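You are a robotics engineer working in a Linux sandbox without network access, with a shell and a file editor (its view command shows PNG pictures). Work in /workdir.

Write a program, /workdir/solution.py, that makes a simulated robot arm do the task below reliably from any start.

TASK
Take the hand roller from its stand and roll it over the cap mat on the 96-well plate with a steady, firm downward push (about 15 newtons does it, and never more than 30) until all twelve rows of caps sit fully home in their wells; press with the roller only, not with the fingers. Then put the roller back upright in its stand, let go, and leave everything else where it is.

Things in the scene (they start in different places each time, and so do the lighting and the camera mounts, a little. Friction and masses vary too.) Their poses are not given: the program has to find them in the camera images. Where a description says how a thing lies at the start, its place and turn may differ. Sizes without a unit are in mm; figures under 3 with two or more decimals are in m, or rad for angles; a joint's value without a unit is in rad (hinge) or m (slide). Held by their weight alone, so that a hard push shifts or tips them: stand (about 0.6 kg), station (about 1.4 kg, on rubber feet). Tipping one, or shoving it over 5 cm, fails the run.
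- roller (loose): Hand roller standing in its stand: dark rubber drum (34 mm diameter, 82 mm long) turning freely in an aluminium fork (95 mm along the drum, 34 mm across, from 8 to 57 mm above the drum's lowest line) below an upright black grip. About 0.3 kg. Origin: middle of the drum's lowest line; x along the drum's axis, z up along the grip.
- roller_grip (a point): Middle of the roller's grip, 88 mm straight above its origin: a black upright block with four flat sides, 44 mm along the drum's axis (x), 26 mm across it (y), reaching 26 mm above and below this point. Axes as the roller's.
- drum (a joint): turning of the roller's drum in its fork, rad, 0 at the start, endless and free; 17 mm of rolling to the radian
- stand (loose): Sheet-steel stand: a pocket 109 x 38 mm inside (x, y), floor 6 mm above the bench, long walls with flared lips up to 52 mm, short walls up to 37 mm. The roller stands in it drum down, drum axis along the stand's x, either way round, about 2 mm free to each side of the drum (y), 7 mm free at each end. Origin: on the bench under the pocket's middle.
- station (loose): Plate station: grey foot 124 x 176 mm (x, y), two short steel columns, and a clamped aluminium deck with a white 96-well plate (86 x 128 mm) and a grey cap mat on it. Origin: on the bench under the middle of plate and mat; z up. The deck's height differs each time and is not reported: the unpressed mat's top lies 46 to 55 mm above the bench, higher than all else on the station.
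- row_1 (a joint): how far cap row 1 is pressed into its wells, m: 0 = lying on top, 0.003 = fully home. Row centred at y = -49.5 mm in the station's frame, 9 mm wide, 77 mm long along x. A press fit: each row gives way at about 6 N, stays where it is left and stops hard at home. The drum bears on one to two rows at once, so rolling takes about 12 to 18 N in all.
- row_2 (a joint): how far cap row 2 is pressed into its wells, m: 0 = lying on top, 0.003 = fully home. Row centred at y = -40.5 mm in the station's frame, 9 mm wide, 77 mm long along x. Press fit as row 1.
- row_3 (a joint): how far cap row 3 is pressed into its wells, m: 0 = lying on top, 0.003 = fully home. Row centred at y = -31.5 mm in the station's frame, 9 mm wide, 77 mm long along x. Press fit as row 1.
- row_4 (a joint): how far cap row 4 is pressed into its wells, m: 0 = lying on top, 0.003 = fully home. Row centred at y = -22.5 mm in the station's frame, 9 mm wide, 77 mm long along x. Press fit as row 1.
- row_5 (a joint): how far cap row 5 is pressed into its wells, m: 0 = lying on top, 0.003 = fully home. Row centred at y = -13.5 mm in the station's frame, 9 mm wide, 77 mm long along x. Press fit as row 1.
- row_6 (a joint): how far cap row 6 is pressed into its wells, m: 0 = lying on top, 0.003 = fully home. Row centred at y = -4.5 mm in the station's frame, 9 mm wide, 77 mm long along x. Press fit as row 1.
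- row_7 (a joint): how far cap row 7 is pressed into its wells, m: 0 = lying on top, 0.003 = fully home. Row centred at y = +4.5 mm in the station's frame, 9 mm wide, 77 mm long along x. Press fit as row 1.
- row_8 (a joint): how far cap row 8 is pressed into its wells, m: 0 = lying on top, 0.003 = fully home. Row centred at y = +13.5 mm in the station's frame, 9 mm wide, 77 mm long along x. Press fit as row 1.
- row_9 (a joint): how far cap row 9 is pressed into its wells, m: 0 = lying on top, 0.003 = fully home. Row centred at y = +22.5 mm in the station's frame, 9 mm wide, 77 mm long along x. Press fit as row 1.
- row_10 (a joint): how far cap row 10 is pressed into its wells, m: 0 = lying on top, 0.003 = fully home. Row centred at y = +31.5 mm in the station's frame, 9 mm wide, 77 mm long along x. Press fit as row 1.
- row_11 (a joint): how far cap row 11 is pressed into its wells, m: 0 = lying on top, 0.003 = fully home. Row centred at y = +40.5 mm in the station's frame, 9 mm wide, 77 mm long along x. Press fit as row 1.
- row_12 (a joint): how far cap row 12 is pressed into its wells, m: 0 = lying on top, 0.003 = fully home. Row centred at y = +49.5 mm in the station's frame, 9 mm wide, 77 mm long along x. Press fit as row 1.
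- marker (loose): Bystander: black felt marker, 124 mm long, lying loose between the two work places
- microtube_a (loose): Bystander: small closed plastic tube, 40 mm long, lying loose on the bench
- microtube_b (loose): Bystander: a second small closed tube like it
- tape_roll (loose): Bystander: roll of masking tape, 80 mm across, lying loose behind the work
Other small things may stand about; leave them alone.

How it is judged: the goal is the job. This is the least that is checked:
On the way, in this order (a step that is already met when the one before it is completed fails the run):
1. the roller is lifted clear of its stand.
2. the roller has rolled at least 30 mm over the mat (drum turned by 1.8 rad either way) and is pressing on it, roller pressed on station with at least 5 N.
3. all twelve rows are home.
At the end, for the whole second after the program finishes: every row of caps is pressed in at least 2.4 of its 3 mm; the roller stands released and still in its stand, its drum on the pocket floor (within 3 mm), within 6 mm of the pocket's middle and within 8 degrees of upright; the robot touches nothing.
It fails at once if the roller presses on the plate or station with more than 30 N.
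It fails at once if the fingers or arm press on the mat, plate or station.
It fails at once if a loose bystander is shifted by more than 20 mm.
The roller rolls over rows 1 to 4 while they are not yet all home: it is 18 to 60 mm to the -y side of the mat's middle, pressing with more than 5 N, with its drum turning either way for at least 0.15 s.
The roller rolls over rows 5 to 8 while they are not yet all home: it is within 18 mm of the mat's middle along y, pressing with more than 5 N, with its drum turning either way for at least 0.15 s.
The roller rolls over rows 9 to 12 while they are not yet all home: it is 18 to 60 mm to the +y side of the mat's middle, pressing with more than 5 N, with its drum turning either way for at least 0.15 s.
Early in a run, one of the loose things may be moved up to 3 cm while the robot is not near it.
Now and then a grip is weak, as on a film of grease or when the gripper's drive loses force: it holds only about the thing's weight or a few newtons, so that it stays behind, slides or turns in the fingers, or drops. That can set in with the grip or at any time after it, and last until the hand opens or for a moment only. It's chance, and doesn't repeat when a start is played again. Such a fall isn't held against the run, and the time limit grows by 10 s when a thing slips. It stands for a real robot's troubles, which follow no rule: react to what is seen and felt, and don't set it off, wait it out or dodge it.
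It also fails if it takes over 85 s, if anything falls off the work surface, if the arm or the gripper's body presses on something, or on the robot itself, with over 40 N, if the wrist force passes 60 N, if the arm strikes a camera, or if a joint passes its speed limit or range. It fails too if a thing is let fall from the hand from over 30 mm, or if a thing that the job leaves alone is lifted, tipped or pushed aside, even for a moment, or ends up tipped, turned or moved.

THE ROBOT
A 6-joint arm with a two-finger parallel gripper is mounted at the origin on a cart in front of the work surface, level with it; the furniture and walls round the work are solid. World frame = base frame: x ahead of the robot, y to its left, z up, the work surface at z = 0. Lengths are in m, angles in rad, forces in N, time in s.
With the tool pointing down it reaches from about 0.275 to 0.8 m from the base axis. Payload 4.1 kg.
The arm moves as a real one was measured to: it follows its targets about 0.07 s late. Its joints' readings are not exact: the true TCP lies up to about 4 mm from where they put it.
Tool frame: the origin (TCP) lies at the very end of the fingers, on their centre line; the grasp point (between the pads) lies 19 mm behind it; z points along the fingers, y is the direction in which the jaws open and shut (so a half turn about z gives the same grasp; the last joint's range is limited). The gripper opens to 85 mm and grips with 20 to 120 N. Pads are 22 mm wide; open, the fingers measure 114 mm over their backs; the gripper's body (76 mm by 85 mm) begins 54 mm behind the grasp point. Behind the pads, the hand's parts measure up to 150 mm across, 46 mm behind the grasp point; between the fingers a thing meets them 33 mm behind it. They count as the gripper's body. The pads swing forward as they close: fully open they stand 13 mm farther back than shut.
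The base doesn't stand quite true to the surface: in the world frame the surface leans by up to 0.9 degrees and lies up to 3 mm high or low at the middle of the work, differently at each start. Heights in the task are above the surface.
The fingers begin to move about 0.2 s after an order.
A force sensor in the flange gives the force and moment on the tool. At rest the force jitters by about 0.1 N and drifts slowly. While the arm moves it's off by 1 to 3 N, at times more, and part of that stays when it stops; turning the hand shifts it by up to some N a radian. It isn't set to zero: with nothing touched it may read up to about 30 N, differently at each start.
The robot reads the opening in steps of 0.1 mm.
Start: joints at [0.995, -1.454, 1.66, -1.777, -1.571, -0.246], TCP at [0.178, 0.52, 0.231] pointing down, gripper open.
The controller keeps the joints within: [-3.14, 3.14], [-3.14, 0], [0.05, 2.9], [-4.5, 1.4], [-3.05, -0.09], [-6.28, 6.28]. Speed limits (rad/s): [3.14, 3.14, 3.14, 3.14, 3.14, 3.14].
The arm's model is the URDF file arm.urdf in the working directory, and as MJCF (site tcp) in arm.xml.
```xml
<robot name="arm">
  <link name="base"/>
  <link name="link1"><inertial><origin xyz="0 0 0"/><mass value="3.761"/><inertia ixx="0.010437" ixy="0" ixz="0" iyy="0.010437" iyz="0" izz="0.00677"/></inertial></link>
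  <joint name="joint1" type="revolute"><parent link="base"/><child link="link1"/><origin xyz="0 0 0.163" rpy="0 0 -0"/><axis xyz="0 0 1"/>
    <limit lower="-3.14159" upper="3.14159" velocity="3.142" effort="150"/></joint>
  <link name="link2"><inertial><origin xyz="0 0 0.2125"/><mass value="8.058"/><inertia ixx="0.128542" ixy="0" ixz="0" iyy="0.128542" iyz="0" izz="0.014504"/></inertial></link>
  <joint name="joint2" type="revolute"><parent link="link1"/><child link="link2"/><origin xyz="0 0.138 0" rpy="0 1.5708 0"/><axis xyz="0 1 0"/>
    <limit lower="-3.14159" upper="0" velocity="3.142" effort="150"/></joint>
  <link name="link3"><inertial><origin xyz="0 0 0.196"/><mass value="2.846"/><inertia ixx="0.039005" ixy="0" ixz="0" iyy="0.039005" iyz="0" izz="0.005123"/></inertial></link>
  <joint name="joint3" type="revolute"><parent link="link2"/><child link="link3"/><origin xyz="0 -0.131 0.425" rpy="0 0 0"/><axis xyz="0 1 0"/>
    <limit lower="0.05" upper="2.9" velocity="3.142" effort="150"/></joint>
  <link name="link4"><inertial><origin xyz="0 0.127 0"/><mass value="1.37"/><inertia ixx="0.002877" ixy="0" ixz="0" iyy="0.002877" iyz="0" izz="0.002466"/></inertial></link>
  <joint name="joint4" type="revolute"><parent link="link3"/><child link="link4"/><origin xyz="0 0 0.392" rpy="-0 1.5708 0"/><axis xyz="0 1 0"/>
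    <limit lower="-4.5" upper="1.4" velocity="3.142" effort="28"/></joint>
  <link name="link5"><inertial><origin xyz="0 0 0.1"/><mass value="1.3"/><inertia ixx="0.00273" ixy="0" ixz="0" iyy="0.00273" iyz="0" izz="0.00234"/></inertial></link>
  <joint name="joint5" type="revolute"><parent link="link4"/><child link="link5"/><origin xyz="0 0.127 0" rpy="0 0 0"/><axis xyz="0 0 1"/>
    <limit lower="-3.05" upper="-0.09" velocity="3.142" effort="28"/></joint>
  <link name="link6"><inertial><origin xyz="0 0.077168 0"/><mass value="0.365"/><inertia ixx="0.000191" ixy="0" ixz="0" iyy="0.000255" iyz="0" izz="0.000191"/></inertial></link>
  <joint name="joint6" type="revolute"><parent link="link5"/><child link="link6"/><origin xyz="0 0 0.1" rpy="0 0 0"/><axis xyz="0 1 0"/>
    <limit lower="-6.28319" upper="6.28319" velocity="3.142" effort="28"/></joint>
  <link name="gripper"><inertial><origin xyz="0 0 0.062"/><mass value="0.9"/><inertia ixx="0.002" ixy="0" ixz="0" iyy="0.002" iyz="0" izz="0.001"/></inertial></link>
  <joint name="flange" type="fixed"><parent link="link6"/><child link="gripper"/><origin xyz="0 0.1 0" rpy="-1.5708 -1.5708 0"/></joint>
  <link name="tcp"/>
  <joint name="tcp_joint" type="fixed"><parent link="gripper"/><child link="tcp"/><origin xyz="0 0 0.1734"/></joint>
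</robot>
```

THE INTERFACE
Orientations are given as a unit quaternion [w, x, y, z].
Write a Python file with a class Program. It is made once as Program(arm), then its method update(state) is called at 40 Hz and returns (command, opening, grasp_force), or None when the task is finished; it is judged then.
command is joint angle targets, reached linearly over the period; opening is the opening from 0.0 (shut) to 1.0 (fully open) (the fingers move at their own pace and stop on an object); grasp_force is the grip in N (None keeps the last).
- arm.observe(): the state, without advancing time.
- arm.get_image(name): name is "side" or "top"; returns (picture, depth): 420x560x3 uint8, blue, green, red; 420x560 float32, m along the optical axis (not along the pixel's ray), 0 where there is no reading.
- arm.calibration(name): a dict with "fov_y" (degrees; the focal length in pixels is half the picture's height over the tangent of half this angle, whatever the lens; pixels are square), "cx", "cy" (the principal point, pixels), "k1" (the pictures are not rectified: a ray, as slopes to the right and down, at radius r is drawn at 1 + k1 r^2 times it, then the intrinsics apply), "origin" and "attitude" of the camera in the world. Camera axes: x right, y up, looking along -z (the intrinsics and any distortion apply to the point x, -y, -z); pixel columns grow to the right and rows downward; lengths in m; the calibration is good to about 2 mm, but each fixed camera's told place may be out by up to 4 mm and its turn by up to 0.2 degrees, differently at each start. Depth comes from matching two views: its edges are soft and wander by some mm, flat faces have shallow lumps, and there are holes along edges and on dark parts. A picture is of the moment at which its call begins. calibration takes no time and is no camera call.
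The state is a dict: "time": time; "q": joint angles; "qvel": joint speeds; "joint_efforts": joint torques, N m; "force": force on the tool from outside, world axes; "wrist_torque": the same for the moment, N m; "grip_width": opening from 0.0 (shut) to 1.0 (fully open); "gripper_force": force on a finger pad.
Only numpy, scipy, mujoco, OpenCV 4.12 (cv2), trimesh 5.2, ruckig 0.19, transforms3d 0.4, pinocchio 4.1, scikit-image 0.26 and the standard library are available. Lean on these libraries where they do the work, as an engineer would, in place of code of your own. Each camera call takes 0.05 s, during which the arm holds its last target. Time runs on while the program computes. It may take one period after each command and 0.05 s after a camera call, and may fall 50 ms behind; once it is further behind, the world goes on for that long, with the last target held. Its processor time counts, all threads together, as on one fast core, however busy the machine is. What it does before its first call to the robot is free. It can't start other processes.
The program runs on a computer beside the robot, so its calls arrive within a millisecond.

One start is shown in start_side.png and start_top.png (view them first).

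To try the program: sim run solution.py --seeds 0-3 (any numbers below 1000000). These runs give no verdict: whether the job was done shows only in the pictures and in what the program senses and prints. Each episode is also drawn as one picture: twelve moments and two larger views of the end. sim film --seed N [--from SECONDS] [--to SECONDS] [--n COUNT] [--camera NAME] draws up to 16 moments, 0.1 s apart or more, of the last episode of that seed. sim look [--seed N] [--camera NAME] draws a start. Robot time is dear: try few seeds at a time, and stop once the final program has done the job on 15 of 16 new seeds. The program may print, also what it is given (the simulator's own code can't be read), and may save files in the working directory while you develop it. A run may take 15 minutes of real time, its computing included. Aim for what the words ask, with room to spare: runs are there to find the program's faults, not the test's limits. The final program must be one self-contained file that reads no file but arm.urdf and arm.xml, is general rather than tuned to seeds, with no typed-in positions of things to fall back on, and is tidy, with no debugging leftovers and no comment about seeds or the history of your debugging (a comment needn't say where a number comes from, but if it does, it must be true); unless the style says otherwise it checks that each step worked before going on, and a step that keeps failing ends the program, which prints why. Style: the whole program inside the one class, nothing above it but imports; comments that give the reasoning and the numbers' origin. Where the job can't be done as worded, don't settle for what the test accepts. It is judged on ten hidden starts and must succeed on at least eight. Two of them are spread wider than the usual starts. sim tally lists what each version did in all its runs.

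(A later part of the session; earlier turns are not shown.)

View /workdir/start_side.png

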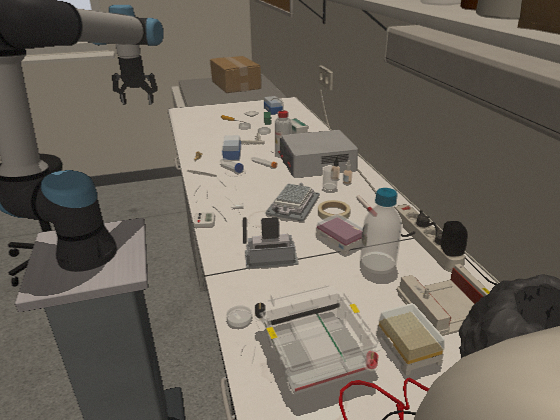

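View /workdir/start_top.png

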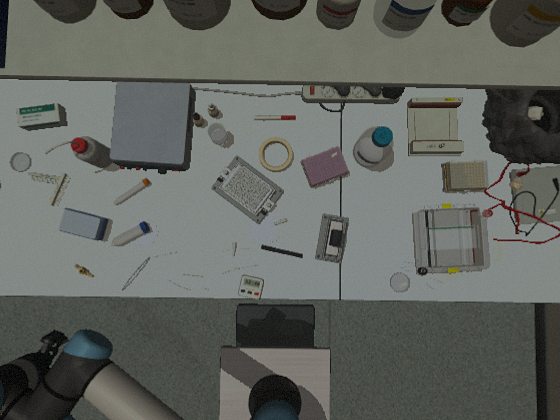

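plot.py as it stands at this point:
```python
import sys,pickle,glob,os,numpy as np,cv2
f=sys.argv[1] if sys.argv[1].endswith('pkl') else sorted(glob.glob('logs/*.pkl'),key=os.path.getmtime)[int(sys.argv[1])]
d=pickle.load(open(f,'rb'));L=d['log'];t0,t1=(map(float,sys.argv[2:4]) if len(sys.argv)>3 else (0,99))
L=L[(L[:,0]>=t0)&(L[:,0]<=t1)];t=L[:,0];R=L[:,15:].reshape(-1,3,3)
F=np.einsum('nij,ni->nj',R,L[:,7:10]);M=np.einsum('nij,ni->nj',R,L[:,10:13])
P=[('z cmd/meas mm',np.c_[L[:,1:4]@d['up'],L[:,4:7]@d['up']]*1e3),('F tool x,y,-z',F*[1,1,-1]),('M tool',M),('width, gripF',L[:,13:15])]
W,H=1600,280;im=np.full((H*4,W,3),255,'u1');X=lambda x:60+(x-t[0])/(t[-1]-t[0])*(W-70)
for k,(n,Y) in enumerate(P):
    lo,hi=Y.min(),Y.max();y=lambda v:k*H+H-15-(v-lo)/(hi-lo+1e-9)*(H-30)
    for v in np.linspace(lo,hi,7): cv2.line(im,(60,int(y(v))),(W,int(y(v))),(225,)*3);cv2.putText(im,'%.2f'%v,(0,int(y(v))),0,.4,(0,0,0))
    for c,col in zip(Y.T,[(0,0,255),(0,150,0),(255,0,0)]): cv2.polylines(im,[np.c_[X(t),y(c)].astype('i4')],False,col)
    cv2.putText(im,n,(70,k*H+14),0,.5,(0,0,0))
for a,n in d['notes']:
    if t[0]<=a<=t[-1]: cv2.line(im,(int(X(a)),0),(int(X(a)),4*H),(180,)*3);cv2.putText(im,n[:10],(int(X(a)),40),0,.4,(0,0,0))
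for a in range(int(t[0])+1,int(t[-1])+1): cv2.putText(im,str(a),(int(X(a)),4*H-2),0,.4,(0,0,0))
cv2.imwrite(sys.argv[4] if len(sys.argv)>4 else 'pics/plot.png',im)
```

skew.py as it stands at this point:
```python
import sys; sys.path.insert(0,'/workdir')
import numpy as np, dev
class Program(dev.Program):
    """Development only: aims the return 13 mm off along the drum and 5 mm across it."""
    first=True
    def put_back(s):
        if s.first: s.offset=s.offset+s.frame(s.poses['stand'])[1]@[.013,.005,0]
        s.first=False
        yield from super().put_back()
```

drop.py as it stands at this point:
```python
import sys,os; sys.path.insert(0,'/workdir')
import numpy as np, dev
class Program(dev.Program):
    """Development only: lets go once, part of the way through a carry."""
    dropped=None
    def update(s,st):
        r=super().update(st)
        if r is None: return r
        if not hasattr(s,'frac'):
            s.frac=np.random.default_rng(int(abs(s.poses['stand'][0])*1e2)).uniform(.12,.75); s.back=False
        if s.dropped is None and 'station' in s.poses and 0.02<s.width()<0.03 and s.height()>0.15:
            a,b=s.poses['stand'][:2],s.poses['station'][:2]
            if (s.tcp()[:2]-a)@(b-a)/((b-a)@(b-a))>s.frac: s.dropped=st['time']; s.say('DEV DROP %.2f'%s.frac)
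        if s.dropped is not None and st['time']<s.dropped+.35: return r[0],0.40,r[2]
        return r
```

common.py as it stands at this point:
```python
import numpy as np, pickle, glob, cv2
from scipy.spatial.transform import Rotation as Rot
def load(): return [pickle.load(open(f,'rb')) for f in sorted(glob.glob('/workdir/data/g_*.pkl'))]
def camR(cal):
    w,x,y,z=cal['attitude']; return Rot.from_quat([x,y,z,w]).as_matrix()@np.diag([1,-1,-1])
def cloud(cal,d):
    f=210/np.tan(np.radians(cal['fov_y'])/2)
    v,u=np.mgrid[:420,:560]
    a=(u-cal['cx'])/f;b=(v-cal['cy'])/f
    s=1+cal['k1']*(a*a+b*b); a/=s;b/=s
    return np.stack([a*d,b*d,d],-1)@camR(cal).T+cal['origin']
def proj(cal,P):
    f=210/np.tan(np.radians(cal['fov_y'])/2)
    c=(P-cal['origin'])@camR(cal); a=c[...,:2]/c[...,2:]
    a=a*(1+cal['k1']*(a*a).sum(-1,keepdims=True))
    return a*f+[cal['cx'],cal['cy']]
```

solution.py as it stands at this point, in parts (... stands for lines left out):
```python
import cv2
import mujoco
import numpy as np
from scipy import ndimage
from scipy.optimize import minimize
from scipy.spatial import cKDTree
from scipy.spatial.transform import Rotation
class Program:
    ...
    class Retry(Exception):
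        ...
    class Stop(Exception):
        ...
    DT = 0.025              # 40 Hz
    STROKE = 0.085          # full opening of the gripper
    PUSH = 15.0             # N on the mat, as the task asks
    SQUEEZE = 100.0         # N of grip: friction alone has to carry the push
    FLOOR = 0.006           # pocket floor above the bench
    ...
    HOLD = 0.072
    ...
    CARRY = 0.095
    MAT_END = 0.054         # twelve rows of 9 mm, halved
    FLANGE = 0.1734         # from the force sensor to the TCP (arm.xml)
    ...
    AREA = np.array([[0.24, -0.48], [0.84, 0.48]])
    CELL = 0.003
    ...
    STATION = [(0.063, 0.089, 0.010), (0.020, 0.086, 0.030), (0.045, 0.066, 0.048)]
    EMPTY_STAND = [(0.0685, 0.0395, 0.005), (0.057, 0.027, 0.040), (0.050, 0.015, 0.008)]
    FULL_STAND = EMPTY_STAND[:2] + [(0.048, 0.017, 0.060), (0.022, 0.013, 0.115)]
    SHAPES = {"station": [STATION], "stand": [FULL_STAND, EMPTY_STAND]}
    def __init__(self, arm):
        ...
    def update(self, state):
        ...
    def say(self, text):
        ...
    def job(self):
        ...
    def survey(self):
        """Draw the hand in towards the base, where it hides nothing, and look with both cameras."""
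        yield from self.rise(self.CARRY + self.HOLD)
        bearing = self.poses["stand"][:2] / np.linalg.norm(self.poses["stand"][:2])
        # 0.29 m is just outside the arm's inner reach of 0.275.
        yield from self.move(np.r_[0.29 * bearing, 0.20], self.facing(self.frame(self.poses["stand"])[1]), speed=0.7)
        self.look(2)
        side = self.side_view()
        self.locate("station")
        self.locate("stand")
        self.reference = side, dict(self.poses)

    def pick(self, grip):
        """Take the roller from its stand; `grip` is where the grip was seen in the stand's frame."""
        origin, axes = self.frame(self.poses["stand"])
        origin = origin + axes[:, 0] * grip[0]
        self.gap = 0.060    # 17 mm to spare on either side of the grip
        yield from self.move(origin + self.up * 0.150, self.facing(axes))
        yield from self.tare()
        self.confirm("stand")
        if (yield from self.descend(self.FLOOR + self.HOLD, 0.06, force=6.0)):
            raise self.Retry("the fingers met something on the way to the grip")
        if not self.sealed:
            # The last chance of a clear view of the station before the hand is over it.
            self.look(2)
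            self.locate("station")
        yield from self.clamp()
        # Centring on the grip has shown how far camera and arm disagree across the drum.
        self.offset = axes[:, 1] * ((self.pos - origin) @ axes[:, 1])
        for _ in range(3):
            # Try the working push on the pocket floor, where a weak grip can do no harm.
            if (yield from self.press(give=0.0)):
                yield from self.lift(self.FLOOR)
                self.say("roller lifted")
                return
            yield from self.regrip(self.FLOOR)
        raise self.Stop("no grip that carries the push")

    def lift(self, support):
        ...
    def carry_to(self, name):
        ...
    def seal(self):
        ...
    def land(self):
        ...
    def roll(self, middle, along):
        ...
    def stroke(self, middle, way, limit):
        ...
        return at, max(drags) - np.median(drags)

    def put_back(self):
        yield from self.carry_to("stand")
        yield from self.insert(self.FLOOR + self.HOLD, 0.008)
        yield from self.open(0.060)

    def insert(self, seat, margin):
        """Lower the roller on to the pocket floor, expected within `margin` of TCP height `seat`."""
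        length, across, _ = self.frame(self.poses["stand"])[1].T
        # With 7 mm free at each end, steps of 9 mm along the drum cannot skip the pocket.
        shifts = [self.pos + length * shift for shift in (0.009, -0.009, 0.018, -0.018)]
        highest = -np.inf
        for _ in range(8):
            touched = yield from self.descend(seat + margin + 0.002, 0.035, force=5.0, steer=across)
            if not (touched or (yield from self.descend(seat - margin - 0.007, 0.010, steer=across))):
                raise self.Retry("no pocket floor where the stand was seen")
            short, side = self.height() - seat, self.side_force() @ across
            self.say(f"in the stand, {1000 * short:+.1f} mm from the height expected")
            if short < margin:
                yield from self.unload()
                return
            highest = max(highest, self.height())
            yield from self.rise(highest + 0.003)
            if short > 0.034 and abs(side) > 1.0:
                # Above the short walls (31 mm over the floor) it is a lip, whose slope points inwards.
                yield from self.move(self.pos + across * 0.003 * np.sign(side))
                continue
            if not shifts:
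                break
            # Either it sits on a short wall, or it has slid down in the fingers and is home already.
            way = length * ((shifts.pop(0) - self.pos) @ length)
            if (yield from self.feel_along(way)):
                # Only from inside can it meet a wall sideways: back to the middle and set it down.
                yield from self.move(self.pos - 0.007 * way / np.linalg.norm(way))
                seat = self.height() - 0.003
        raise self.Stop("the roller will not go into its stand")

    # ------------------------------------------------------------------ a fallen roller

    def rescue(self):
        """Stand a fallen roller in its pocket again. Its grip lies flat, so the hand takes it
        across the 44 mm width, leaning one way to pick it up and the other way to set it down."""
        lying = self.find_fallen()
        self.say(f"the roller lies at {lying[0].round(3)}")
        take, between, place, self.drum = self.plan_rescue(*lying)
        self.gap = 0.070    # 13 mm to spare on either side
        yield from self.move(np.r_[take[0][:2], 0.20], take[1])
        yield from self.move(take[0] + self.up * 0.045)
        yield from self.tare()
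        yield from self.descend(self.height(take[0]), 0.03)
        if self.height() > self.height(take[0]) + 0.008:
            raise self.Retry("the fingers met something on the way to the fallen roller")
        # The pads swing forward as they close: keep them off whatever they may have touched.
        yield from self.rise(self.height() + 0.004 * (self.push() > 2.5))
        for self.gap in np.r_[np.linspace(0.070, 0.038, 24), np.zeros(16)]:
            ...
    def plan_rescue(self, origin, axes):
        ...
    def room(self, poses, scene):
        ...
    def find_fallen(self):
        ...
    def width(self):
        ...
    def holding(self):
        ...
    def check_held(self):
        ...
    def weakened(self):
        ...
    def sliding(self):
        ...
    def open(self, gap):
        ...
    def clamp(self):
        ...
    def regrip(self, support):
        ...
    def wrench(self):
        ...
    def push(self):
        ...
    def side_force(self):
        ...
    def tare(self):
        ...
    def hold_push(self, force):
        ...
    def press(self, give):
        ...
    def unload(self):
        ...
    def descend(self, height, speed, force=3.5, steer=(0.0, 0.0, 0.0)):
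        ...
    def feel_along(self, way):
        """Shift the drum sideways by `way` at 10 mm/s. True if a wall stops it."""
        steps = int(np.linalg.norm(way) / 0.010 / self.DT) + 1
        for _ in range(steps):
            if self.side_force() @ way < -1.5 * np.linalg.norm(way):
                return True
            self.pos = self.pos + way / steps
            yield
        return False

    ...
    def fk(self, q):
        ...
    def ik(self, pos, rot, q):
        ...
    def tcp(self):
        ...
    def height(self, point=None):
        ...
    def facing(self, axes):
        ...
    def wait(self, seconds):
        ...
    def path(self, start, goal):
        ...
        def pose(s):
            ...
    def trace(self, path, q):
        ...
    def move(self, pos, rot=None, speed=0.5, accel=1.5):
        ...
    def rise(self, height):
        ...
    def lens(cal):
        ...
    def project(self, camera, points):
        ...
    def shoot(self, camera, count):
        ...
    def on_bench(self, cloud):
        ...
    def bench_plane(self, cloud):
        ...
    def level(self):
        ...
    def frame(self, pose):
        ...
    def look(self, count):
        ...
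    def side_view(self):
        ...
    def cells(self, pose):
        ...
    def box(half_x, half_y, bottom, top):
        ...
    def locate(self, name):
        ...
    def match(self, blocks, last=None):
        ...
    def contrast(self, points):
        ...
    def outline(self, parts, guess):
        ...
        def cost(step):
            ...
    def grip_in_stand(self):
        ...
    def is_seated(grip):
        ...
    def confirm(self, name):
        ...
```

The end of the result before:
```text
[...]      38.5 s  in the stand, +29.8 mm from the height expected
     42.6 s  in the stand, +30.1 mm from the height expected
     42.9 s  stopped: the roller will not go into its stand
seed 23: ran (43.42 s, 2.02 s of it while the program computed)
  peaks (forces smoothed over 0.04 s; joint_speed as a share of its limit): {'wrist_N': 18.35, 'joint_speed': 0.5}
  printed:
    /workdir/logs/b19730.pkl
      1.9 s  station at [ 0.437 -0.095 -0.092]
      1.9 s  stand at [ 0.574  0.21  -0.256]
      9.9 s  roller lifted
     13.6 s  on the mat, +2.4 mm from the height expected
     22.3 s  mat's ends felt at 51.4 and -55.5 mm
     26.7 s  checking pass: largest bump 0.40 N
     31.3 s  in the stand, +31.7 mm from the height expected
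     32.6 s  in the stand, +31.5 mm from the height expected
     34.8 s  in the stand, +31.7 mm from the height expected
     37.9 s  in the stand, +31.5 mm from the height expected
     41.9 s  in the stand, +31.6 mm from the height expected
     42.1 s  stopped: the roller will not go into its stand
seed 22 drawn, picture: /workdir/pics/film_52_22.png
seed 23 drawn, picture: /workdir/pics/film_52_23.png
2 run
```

```bash
cd /workdir; python3 plot.py logs/d1eb56.pkl 29.5 43; sim film --seed 22 --from 31.8 --to 42.6 --n 4 --camera side; python3 - <<'E'
import pickle,numpy as np
np.set_printoptions(precision=1,suppress=True,linewidth=200)
d=pickle.load(open('logs/d1eb56.pkl','rb'));L=d['log'];p=d['poses']['stand'];c,s=np.cos(p[2]),np.sin(p[2]);R=np.array([[c,s,0],[-s,c,0],[0,0,1]])
for r in L[L[:,0]>30][::12]: print('%.1f'%r[0],R@(r[4:7]-[p[0],p[1],0])*1e3,R@r[7:10],R@r[10:13]/.245)
E
```

View /workdir/pics/plot.png

```text
picture: /workdir/pics/part_8_22.png
30.0 [ 14.2   5.5 167.8] [-0.  -0.   0.2] [-0.  0.  0.]
30.3 [ 14.1   5.5 159.4] [-0.3  0.1  0.5] [-0. -0. -0.]
30.6 [ 14.    5.5 148.9] [ 0.1 -0.3  0.4] [ 0.1 -0.   0. ]
30.9 [ 13.9   5.5 138.4] [0.2 0.3 0. ] [-0.  -0.1 -0.1]
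31.2 [ 13.9   5.5 127.9] [-0.5 -1.  -0. ] [-0.1  0.  -0. ]
31.5 [ 13.8   5.5 117.4] [-0.1 -0.9  0.8] [-0.1 -0.  -0.1]
31.8 [ 14.    4.5 109.4] [-1.2 -0.1 18.2] [ 2.9  2.4 -0.1]
32.1 [ 14.2   4.9 112.3] [-0.7 -0.5 -0.1] [-0.   0.2  0.1]
32.4 [ 17.1   5.  112.3] [-0.3 -1.9 -0.6] [-0.2  0.1 -0.1]
32.7 [ 20.    4.9 112.2] [-1.2 -0.   1.1] [ 0.1 -0.   0.1]
33.0 [ 22.8   4.8 111.6] [-0.5 -1.4  0.6] [-0.2 -0.1 -0.1]
33.3 [ 22.7   5.  110.9] [0.2 0.4 0.4] [ 0.2 -0.1 -0.1]
33.6 [ 20.9   5.  112.2] [ 0.3 -0.6  0.4] [-0.1 -0.1 -0.1]
33.9 [ 17.9   5.  112.2] [ 0.6 -0.3  0.6] [-0.  -0.1 -0. ]
34.2 [ 14.9   5.  112.3] [0.6 0.4 0.4] [ 0.1 -0.1  0. ]
34.5 [ 12.    5.  112.3] [0.8 0.2 0. ] [-0.  -0.  -0.1]
34.8 [  9.    5.  112.3] [ 0.5 -0.6 -0.2] [-0.1 -0.1 -0.2]
35.1 [  6.1   5.  112.3] [ 0.3 -0.8  0. ] [-0.1 -0.1 -0.2]
35.4 [  5.2   4.4 109.2] [-0.4 -0.4 13.8] [ 0.9  1.6 -0. ]
35.7 [  5.2   5.1 112.4] [0.  0.  0.1] [-0.   0.1  0.1]
36.0 [  8.1   5.1 112.3] [ 0.2 -0.4 -0.1] [-0.   0.  -0.1]
36.3 [ 11.1   5.1 112.3] [-0.8 -0.4 -0.6] [-0.1  0.1  0. ]
36.6 [ 14.1   5.1 112.3] [-0.  -0.   0.4] [0.1 0.  0. ]
36.9 [ 17.    5.1 112.3] [-0.1 -0.8  0.7] [-0.1 -0.1 -0.1]
37.2 [ 20.    5.1 112.2] [-0.1  0.1  1. ] [ 0.1 -0.1 -0. ]
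37.5 [ 23.    5.1 112.2] [-0.1 -0.3  0.3] [-0. -0.  0.]
37.8 [ 25.9   5.1 112.2] [-0.2  0.7  0.5] [ 0.2 -0.   0.1]
38.1 [ 28.9   5.1 112.2] [-0.4 -0.1  1.1] [ 0.1 -0.  -0. ]
38.4 [ 31.8   5.  111.5] [-0.4 -0.7  1.6] [-0.1 -0.2 -0. ]
38.7 [ 31.7   5.  110.6] [-0.9 -0.6  0. ] [0.1 0.1 0. ]
39.0 [ 30.1   5.1 112.2] [ 0.2 -0.3  0.5] [-0.  -0.  -0.1]
39.3 [ 27.1   5.1 112.2] [ 1.2 -1.  -0.2] [-0.1 -0.  -0.3]
39.6 [ 24.1   5.1 112.2] [0.2 0.5 0.1] [ 0.1 -0.   0. ]
39.9 [ 21.1   5.1 112.2] [ 0.2 -0.5  0.1] [-0.  -0.  -0.1]
40.2 [ 18.2   5.1 112.3] [ 0.6 -0.2  0.2] [-0.  -0.1 -0.1]
40.5 [ 15.2   5.1 112.3] [ 0.8 -0.   0.5] [ 0.  -0.1 -0.1]
40.8 [ 12.2   5.1 112.3] [ 0.7 -1.1 -0.5] [-0.1 -0.1 -0.2]
41.1 [  9.2   5.1 112.3] [ 0.3 -0.2  0.4] [ 0. -0. -0.]
41.4 [  6.3   5.1 112.3] [0.  0.2 0.2] [ 0.  0. -0.]
41.7 [  3.3   5.1 112.4] [ 0.7 -1.   0.6] [ 0.  -0.1 -0.1]
42.0 [  0.3   5.1 112.4] [ 0.6  0.  -0.1] [-0.1 -0.  -0.1]
42.3 [ -2.7   5.1 112.4] [ 0.8 -0.7  0.4] [-0.  -0.1 -0.2]
42.6 [ -3.8   4.3 109.2] [-2.3  1.3 25.9] [4.3 3.7 0. ]
```

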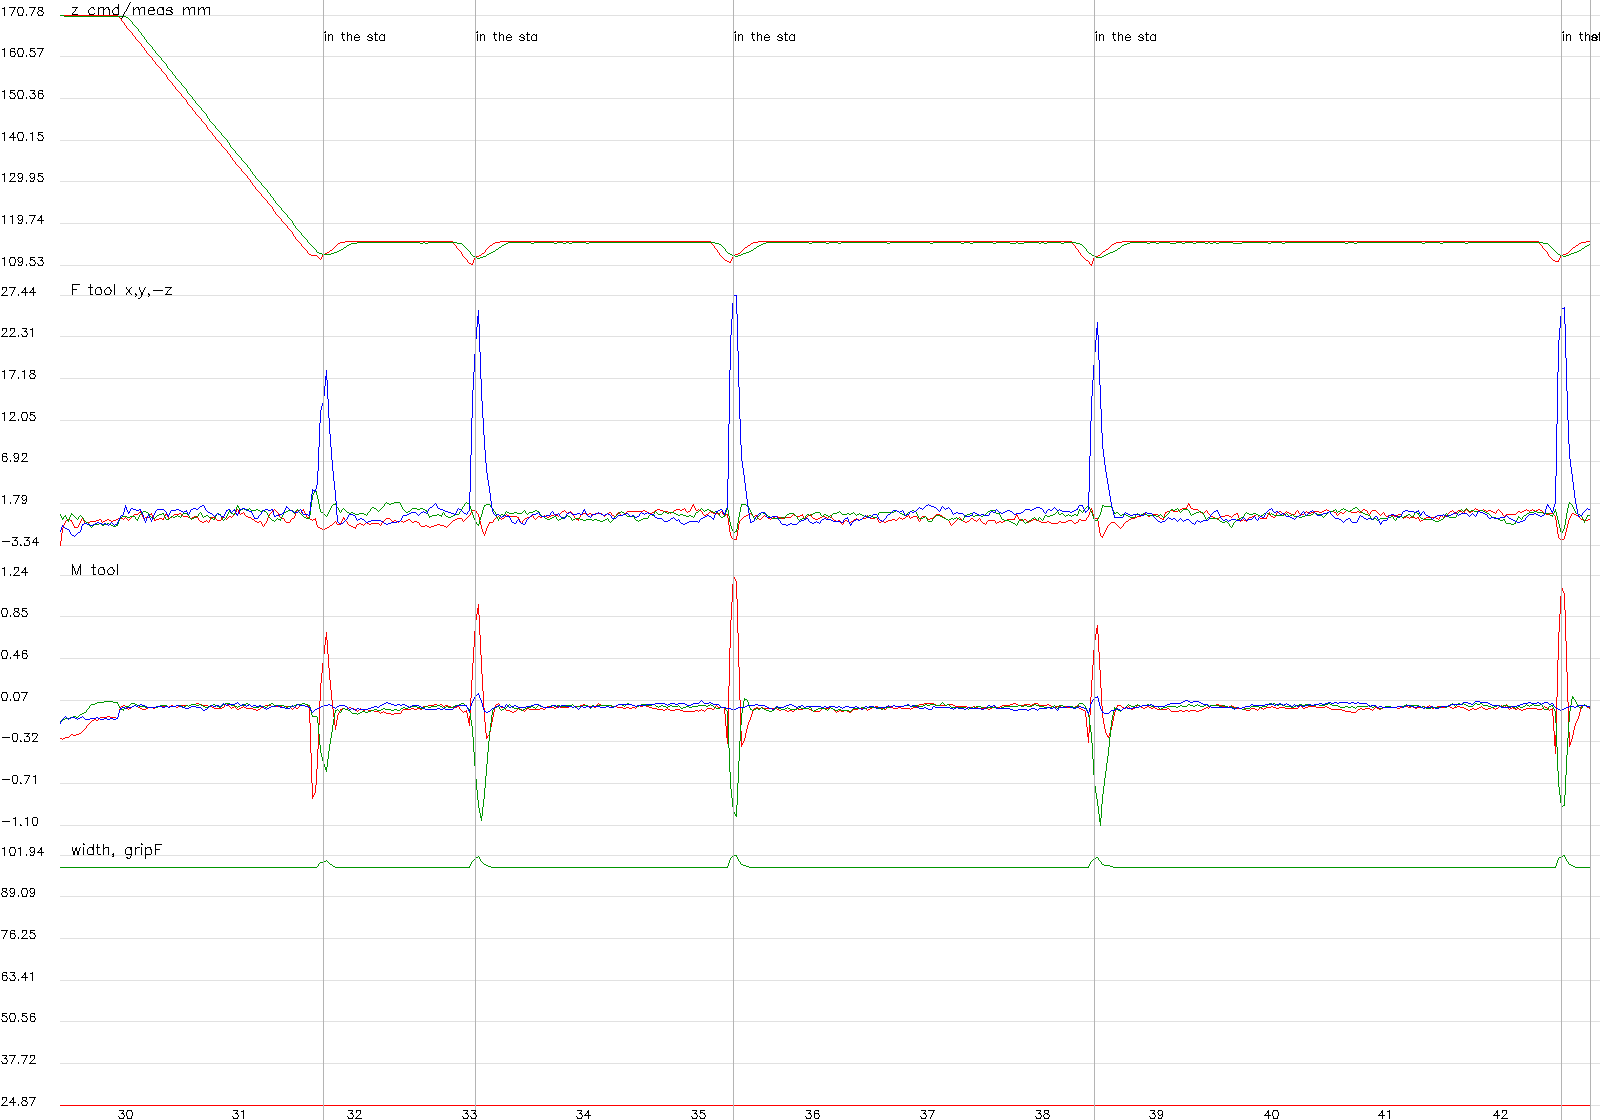

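```bash
cd /workdir; python3 - <<'E'
s=open('solution.py').read()
def rep(a,b,new):
    global s
    i=s.index(a);j=s.index(b,i) if b else len(s); s=s[:i]+new+s[j:]
def sub(a,b):
    global s
    assert s.count(a)==1,(a,s.count(a)); s=s.replace(a,b)
rep("    def insert(self","    # ------------------------------------------------------------------ a fallen",'''    def insert(self, seat, margin):
        """Lower the roller on to the pocket floor, expected within `margin` of TCP height `seat`."""
        length, across, _ = self.frame(self.poses["stand"])[1].T
        # With 7 mm free at each end, steps of 9 mm along the drum cannot skip the pocket.
        shifts = [self.pos + length * shift for shift in (0.009, -0.009, 0.018, -0.018)]
        highest, centred = -np.inf, False
        for _ in range(8):
            # Briskly down to the lips (46 mm over the floor), gently between them, slowly on to the floor.
            for above, speed in ((0.048, 0.035), (margin + 0.002, 0.020), (-margin - 0.007, 0.010)):
                if (yield from self.descend(seat + above, speed, force=4.0, steer=across)):
                    break
            else:
                raise self.Retry("no pocket floor where the stand was seen")
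            short = self.height() - seat
            self.say(f"in the stand, {1000 * short:+.1f} mm from the height expected")
            if short < margin:
                yield from self.unload()
                return
            highest = max(highest, self.height())
            yield from self.rise(highest + 0.003)
            if not centred:
                # A few mm off, the fork's corner sticks on a lip instead of sliding in.
                yield from self.centre_between_walls(across)
                centred = True
            elif shifts:
                # Either it sits on a short wall, or it has slid down in the fingers and is home.
                way = length * ((shifts.pop(0) - self.pos) @ length)
                if (yield from self.feel_along(way)):
                    # Only from inside can it meet a wall: back to the middle and set it down.
                    yield from self.move(self.pos - 0.007 * way / np.linalg.norm(way))
                    seat = self.height() - 0.003
            else:
                break
        raise self.Stop("the roller will not go into its stand")

    def centre_between_walls(self, across):
        """Feel for the wall on either side, up to 20 mm away, and stop halfway between them."""
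        start, walls = self.pos, []
        for side in (across, -across):
            yield from self.feel_along(start + 0.020 * side - self.pos)
            walls.append(self.pos)
        yield from self.move(np.mean(walls, 0))

''')
sub("self.side_force() @ way < -1.5 * np.linalg.norm(way):","self.side_force() @ way < -1.2 * np.linalg.norm(way):     # too little to shift the stand")
sub('''        self.look(2)
        self.locate("stand")
        yield from self.lift(support)''','''        before = self.poses["stand"]
        self.look(2)
        self.locate("stand")
        # A shift of a few mm is the grip's own nudge, and where the roller came out is still right.
        if np.linalg.norm((self.poses["stand"] - before)[:2]) < 0.005:
            self.poses["stand"] = before
        yield from self.lift(support)''')
open('solution.py','w').write(s)
E
sim run skew.py --seeds 22-23; sim run drop.py --seeds 8
```

```text
seed 22: ran (49.68 s, 2.27 s of it while the program computed)
  peaks (forces smoothed over 0.04 s; joint_speed as a share of its limit): {'wrist_N': 16.13, 'joint_speed': 0.57}
  printed:
    /workdir/logs/a727ed.pkl
      2.4 s  station at [0.472 0.182 0.18 ]
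      2.4 s  stand at [ 0.45  -0.183  0.301]
      5.8 s  station at [0.49  0.171 0.181]
      9.2 s  the grip has given way: taking hold again
     13.2 s  roller lifted
     17.2 s  on the mat, +0.1 mm from the height expected
     26.6 s  mat's ends felt at 54.2 and -52.8 mm
     31.0 s  checking pass: largest bump 0.43 N
     36.3 s  in the stand, +32.1 mm from the height expected
     39.4 s  in the stand, +17.0 mm from the height expected
     41.1 s  in the stand, +25.8 mm from the height expected
     45.5 s  in the stand, +0.1 mm from the height expected
     47.6 s  stand at [ 0.454 -0.182  0.289]
     47.6 s  done: mat sealed, roller in its stand, grip [0.6 0.3] mm off centre
seed 23: ran (44.49 s, 2.27 s of it while the program computed)
  peaks (forces smoothed over 0.04 s; joint_speed as a share of its limit): {'wrist_N': 16.1, 'joint_speed': 0.5}
  printed:
    /workdir/logs/861863.pkl
      1.9 s  station at [ 0.437 -0.095 -0.092]
      1.9 s  stand at [ 0.574  0.21  -0.256]
      9.4 s  roller lifted
     13.1 s  on the mat, +2.9 mm from the height expected
     22.0 s  mat's ends felt at 51.4 and -55.5 mm
     26.4 s  checking pass: largest bump 0.41 N
     31.4 s  in the stand, +31.9 mm from the height expected
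     34.1 s  in the stand, +21.5 mm from the height expected
     35.6 s  in the stand, +29.6 mm from the height expected
     39.9 s  in the stand, +0.2 mm from the height expected
     42.4 s  done: mat sealed, roller in its stand, grip [ 3.2 -0.6] mm off centre
seed 22 drawn, picture: /workdir/pics/film_54_22.png
seed 23 drawn, picture: /workdir/pics/film_54_23.png
2 run
seed 8: ran (72.68 s, 4.0 s of it while the program computed)
  peaks (forces smoothed over 0.04 s; joint_speed as a share of its limit): {'wrist_N': 17.0, 'joint_speed': 0.49}
  printed:
    /workdir/logs/ec8d22.pkl
      1.8 s  station at [ 0.501 -0.094  0.135]
      1.8 s  stand at [ 0.52   0.238 -0.115]
      9.3 s  roller lifted
     10.0 s  DEV DROP 0.51
     10.8 s  the roller has left the fingers: looking again
     12.0 s  the roller lies at [ 0.553 -0.151  0.054]
     25.9 s  in the stand, +31.8 mm from the height expected
     30.7 s  in the stand, +1.0 mm from the height expected
     43.3 s  roller lifted
     47.4 s  on the mat, -1.6 mm from the height expected
     56.6 s  mat's ends felt at 53.7 and -53.0 mm
     61.0 s  checking pass: largest bump 0.34 N
     68.3 s  in the stand, -1.4 mm from the height expected
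     70.7 s  done: mat sealed, roller in its stand, grip [0.1 7.8] mm off centre
seed 8 drawn, picture: /workdir/pics/film_55_8.png
1 run
```

```bash
cd /workdir; python3 plot.py logs/ec8d22.pkl 38 70; cat > lean.py <<'E'
import sys,re,glob,os; from common import *; import solution
np.set_printoptions(precision=1,suppress=True,linewidth=200)
ims=[]
for f in sys.argv[1:]:
    d=pickle.load(open(f'logs/{f}.pkl','rb'))
    if 'pics' not in d: continue
    t=[p[2][0] for p in d['pics'] if p[1]=='top'][-2:];s=[p[2][0] for p in d['pics'] if p[1]=='side'][-1]
    row=[]
    for c,im in(('top',np.mean(t,0).astype('u1')),('side',s)):
        u,v=proj(d['cal'][c],np.r_[d['poses']['stand'][:2],.06]).astype(int)
        row.append(cv2.resize(im[v-32:v+32,u-32:u+32],None,fx=6,fy=6,interpolation=cv2.INTER_CUBIC))
    ims.append(np.vstack(row))
cv2.imwrite('pics/z.png',np.hstack(ims))
E
python3 lean.py ec8d22 1ad806 3583aa 4b96a5
```

View /workdir/pics/plot.png

View /workdir/pics/z.png

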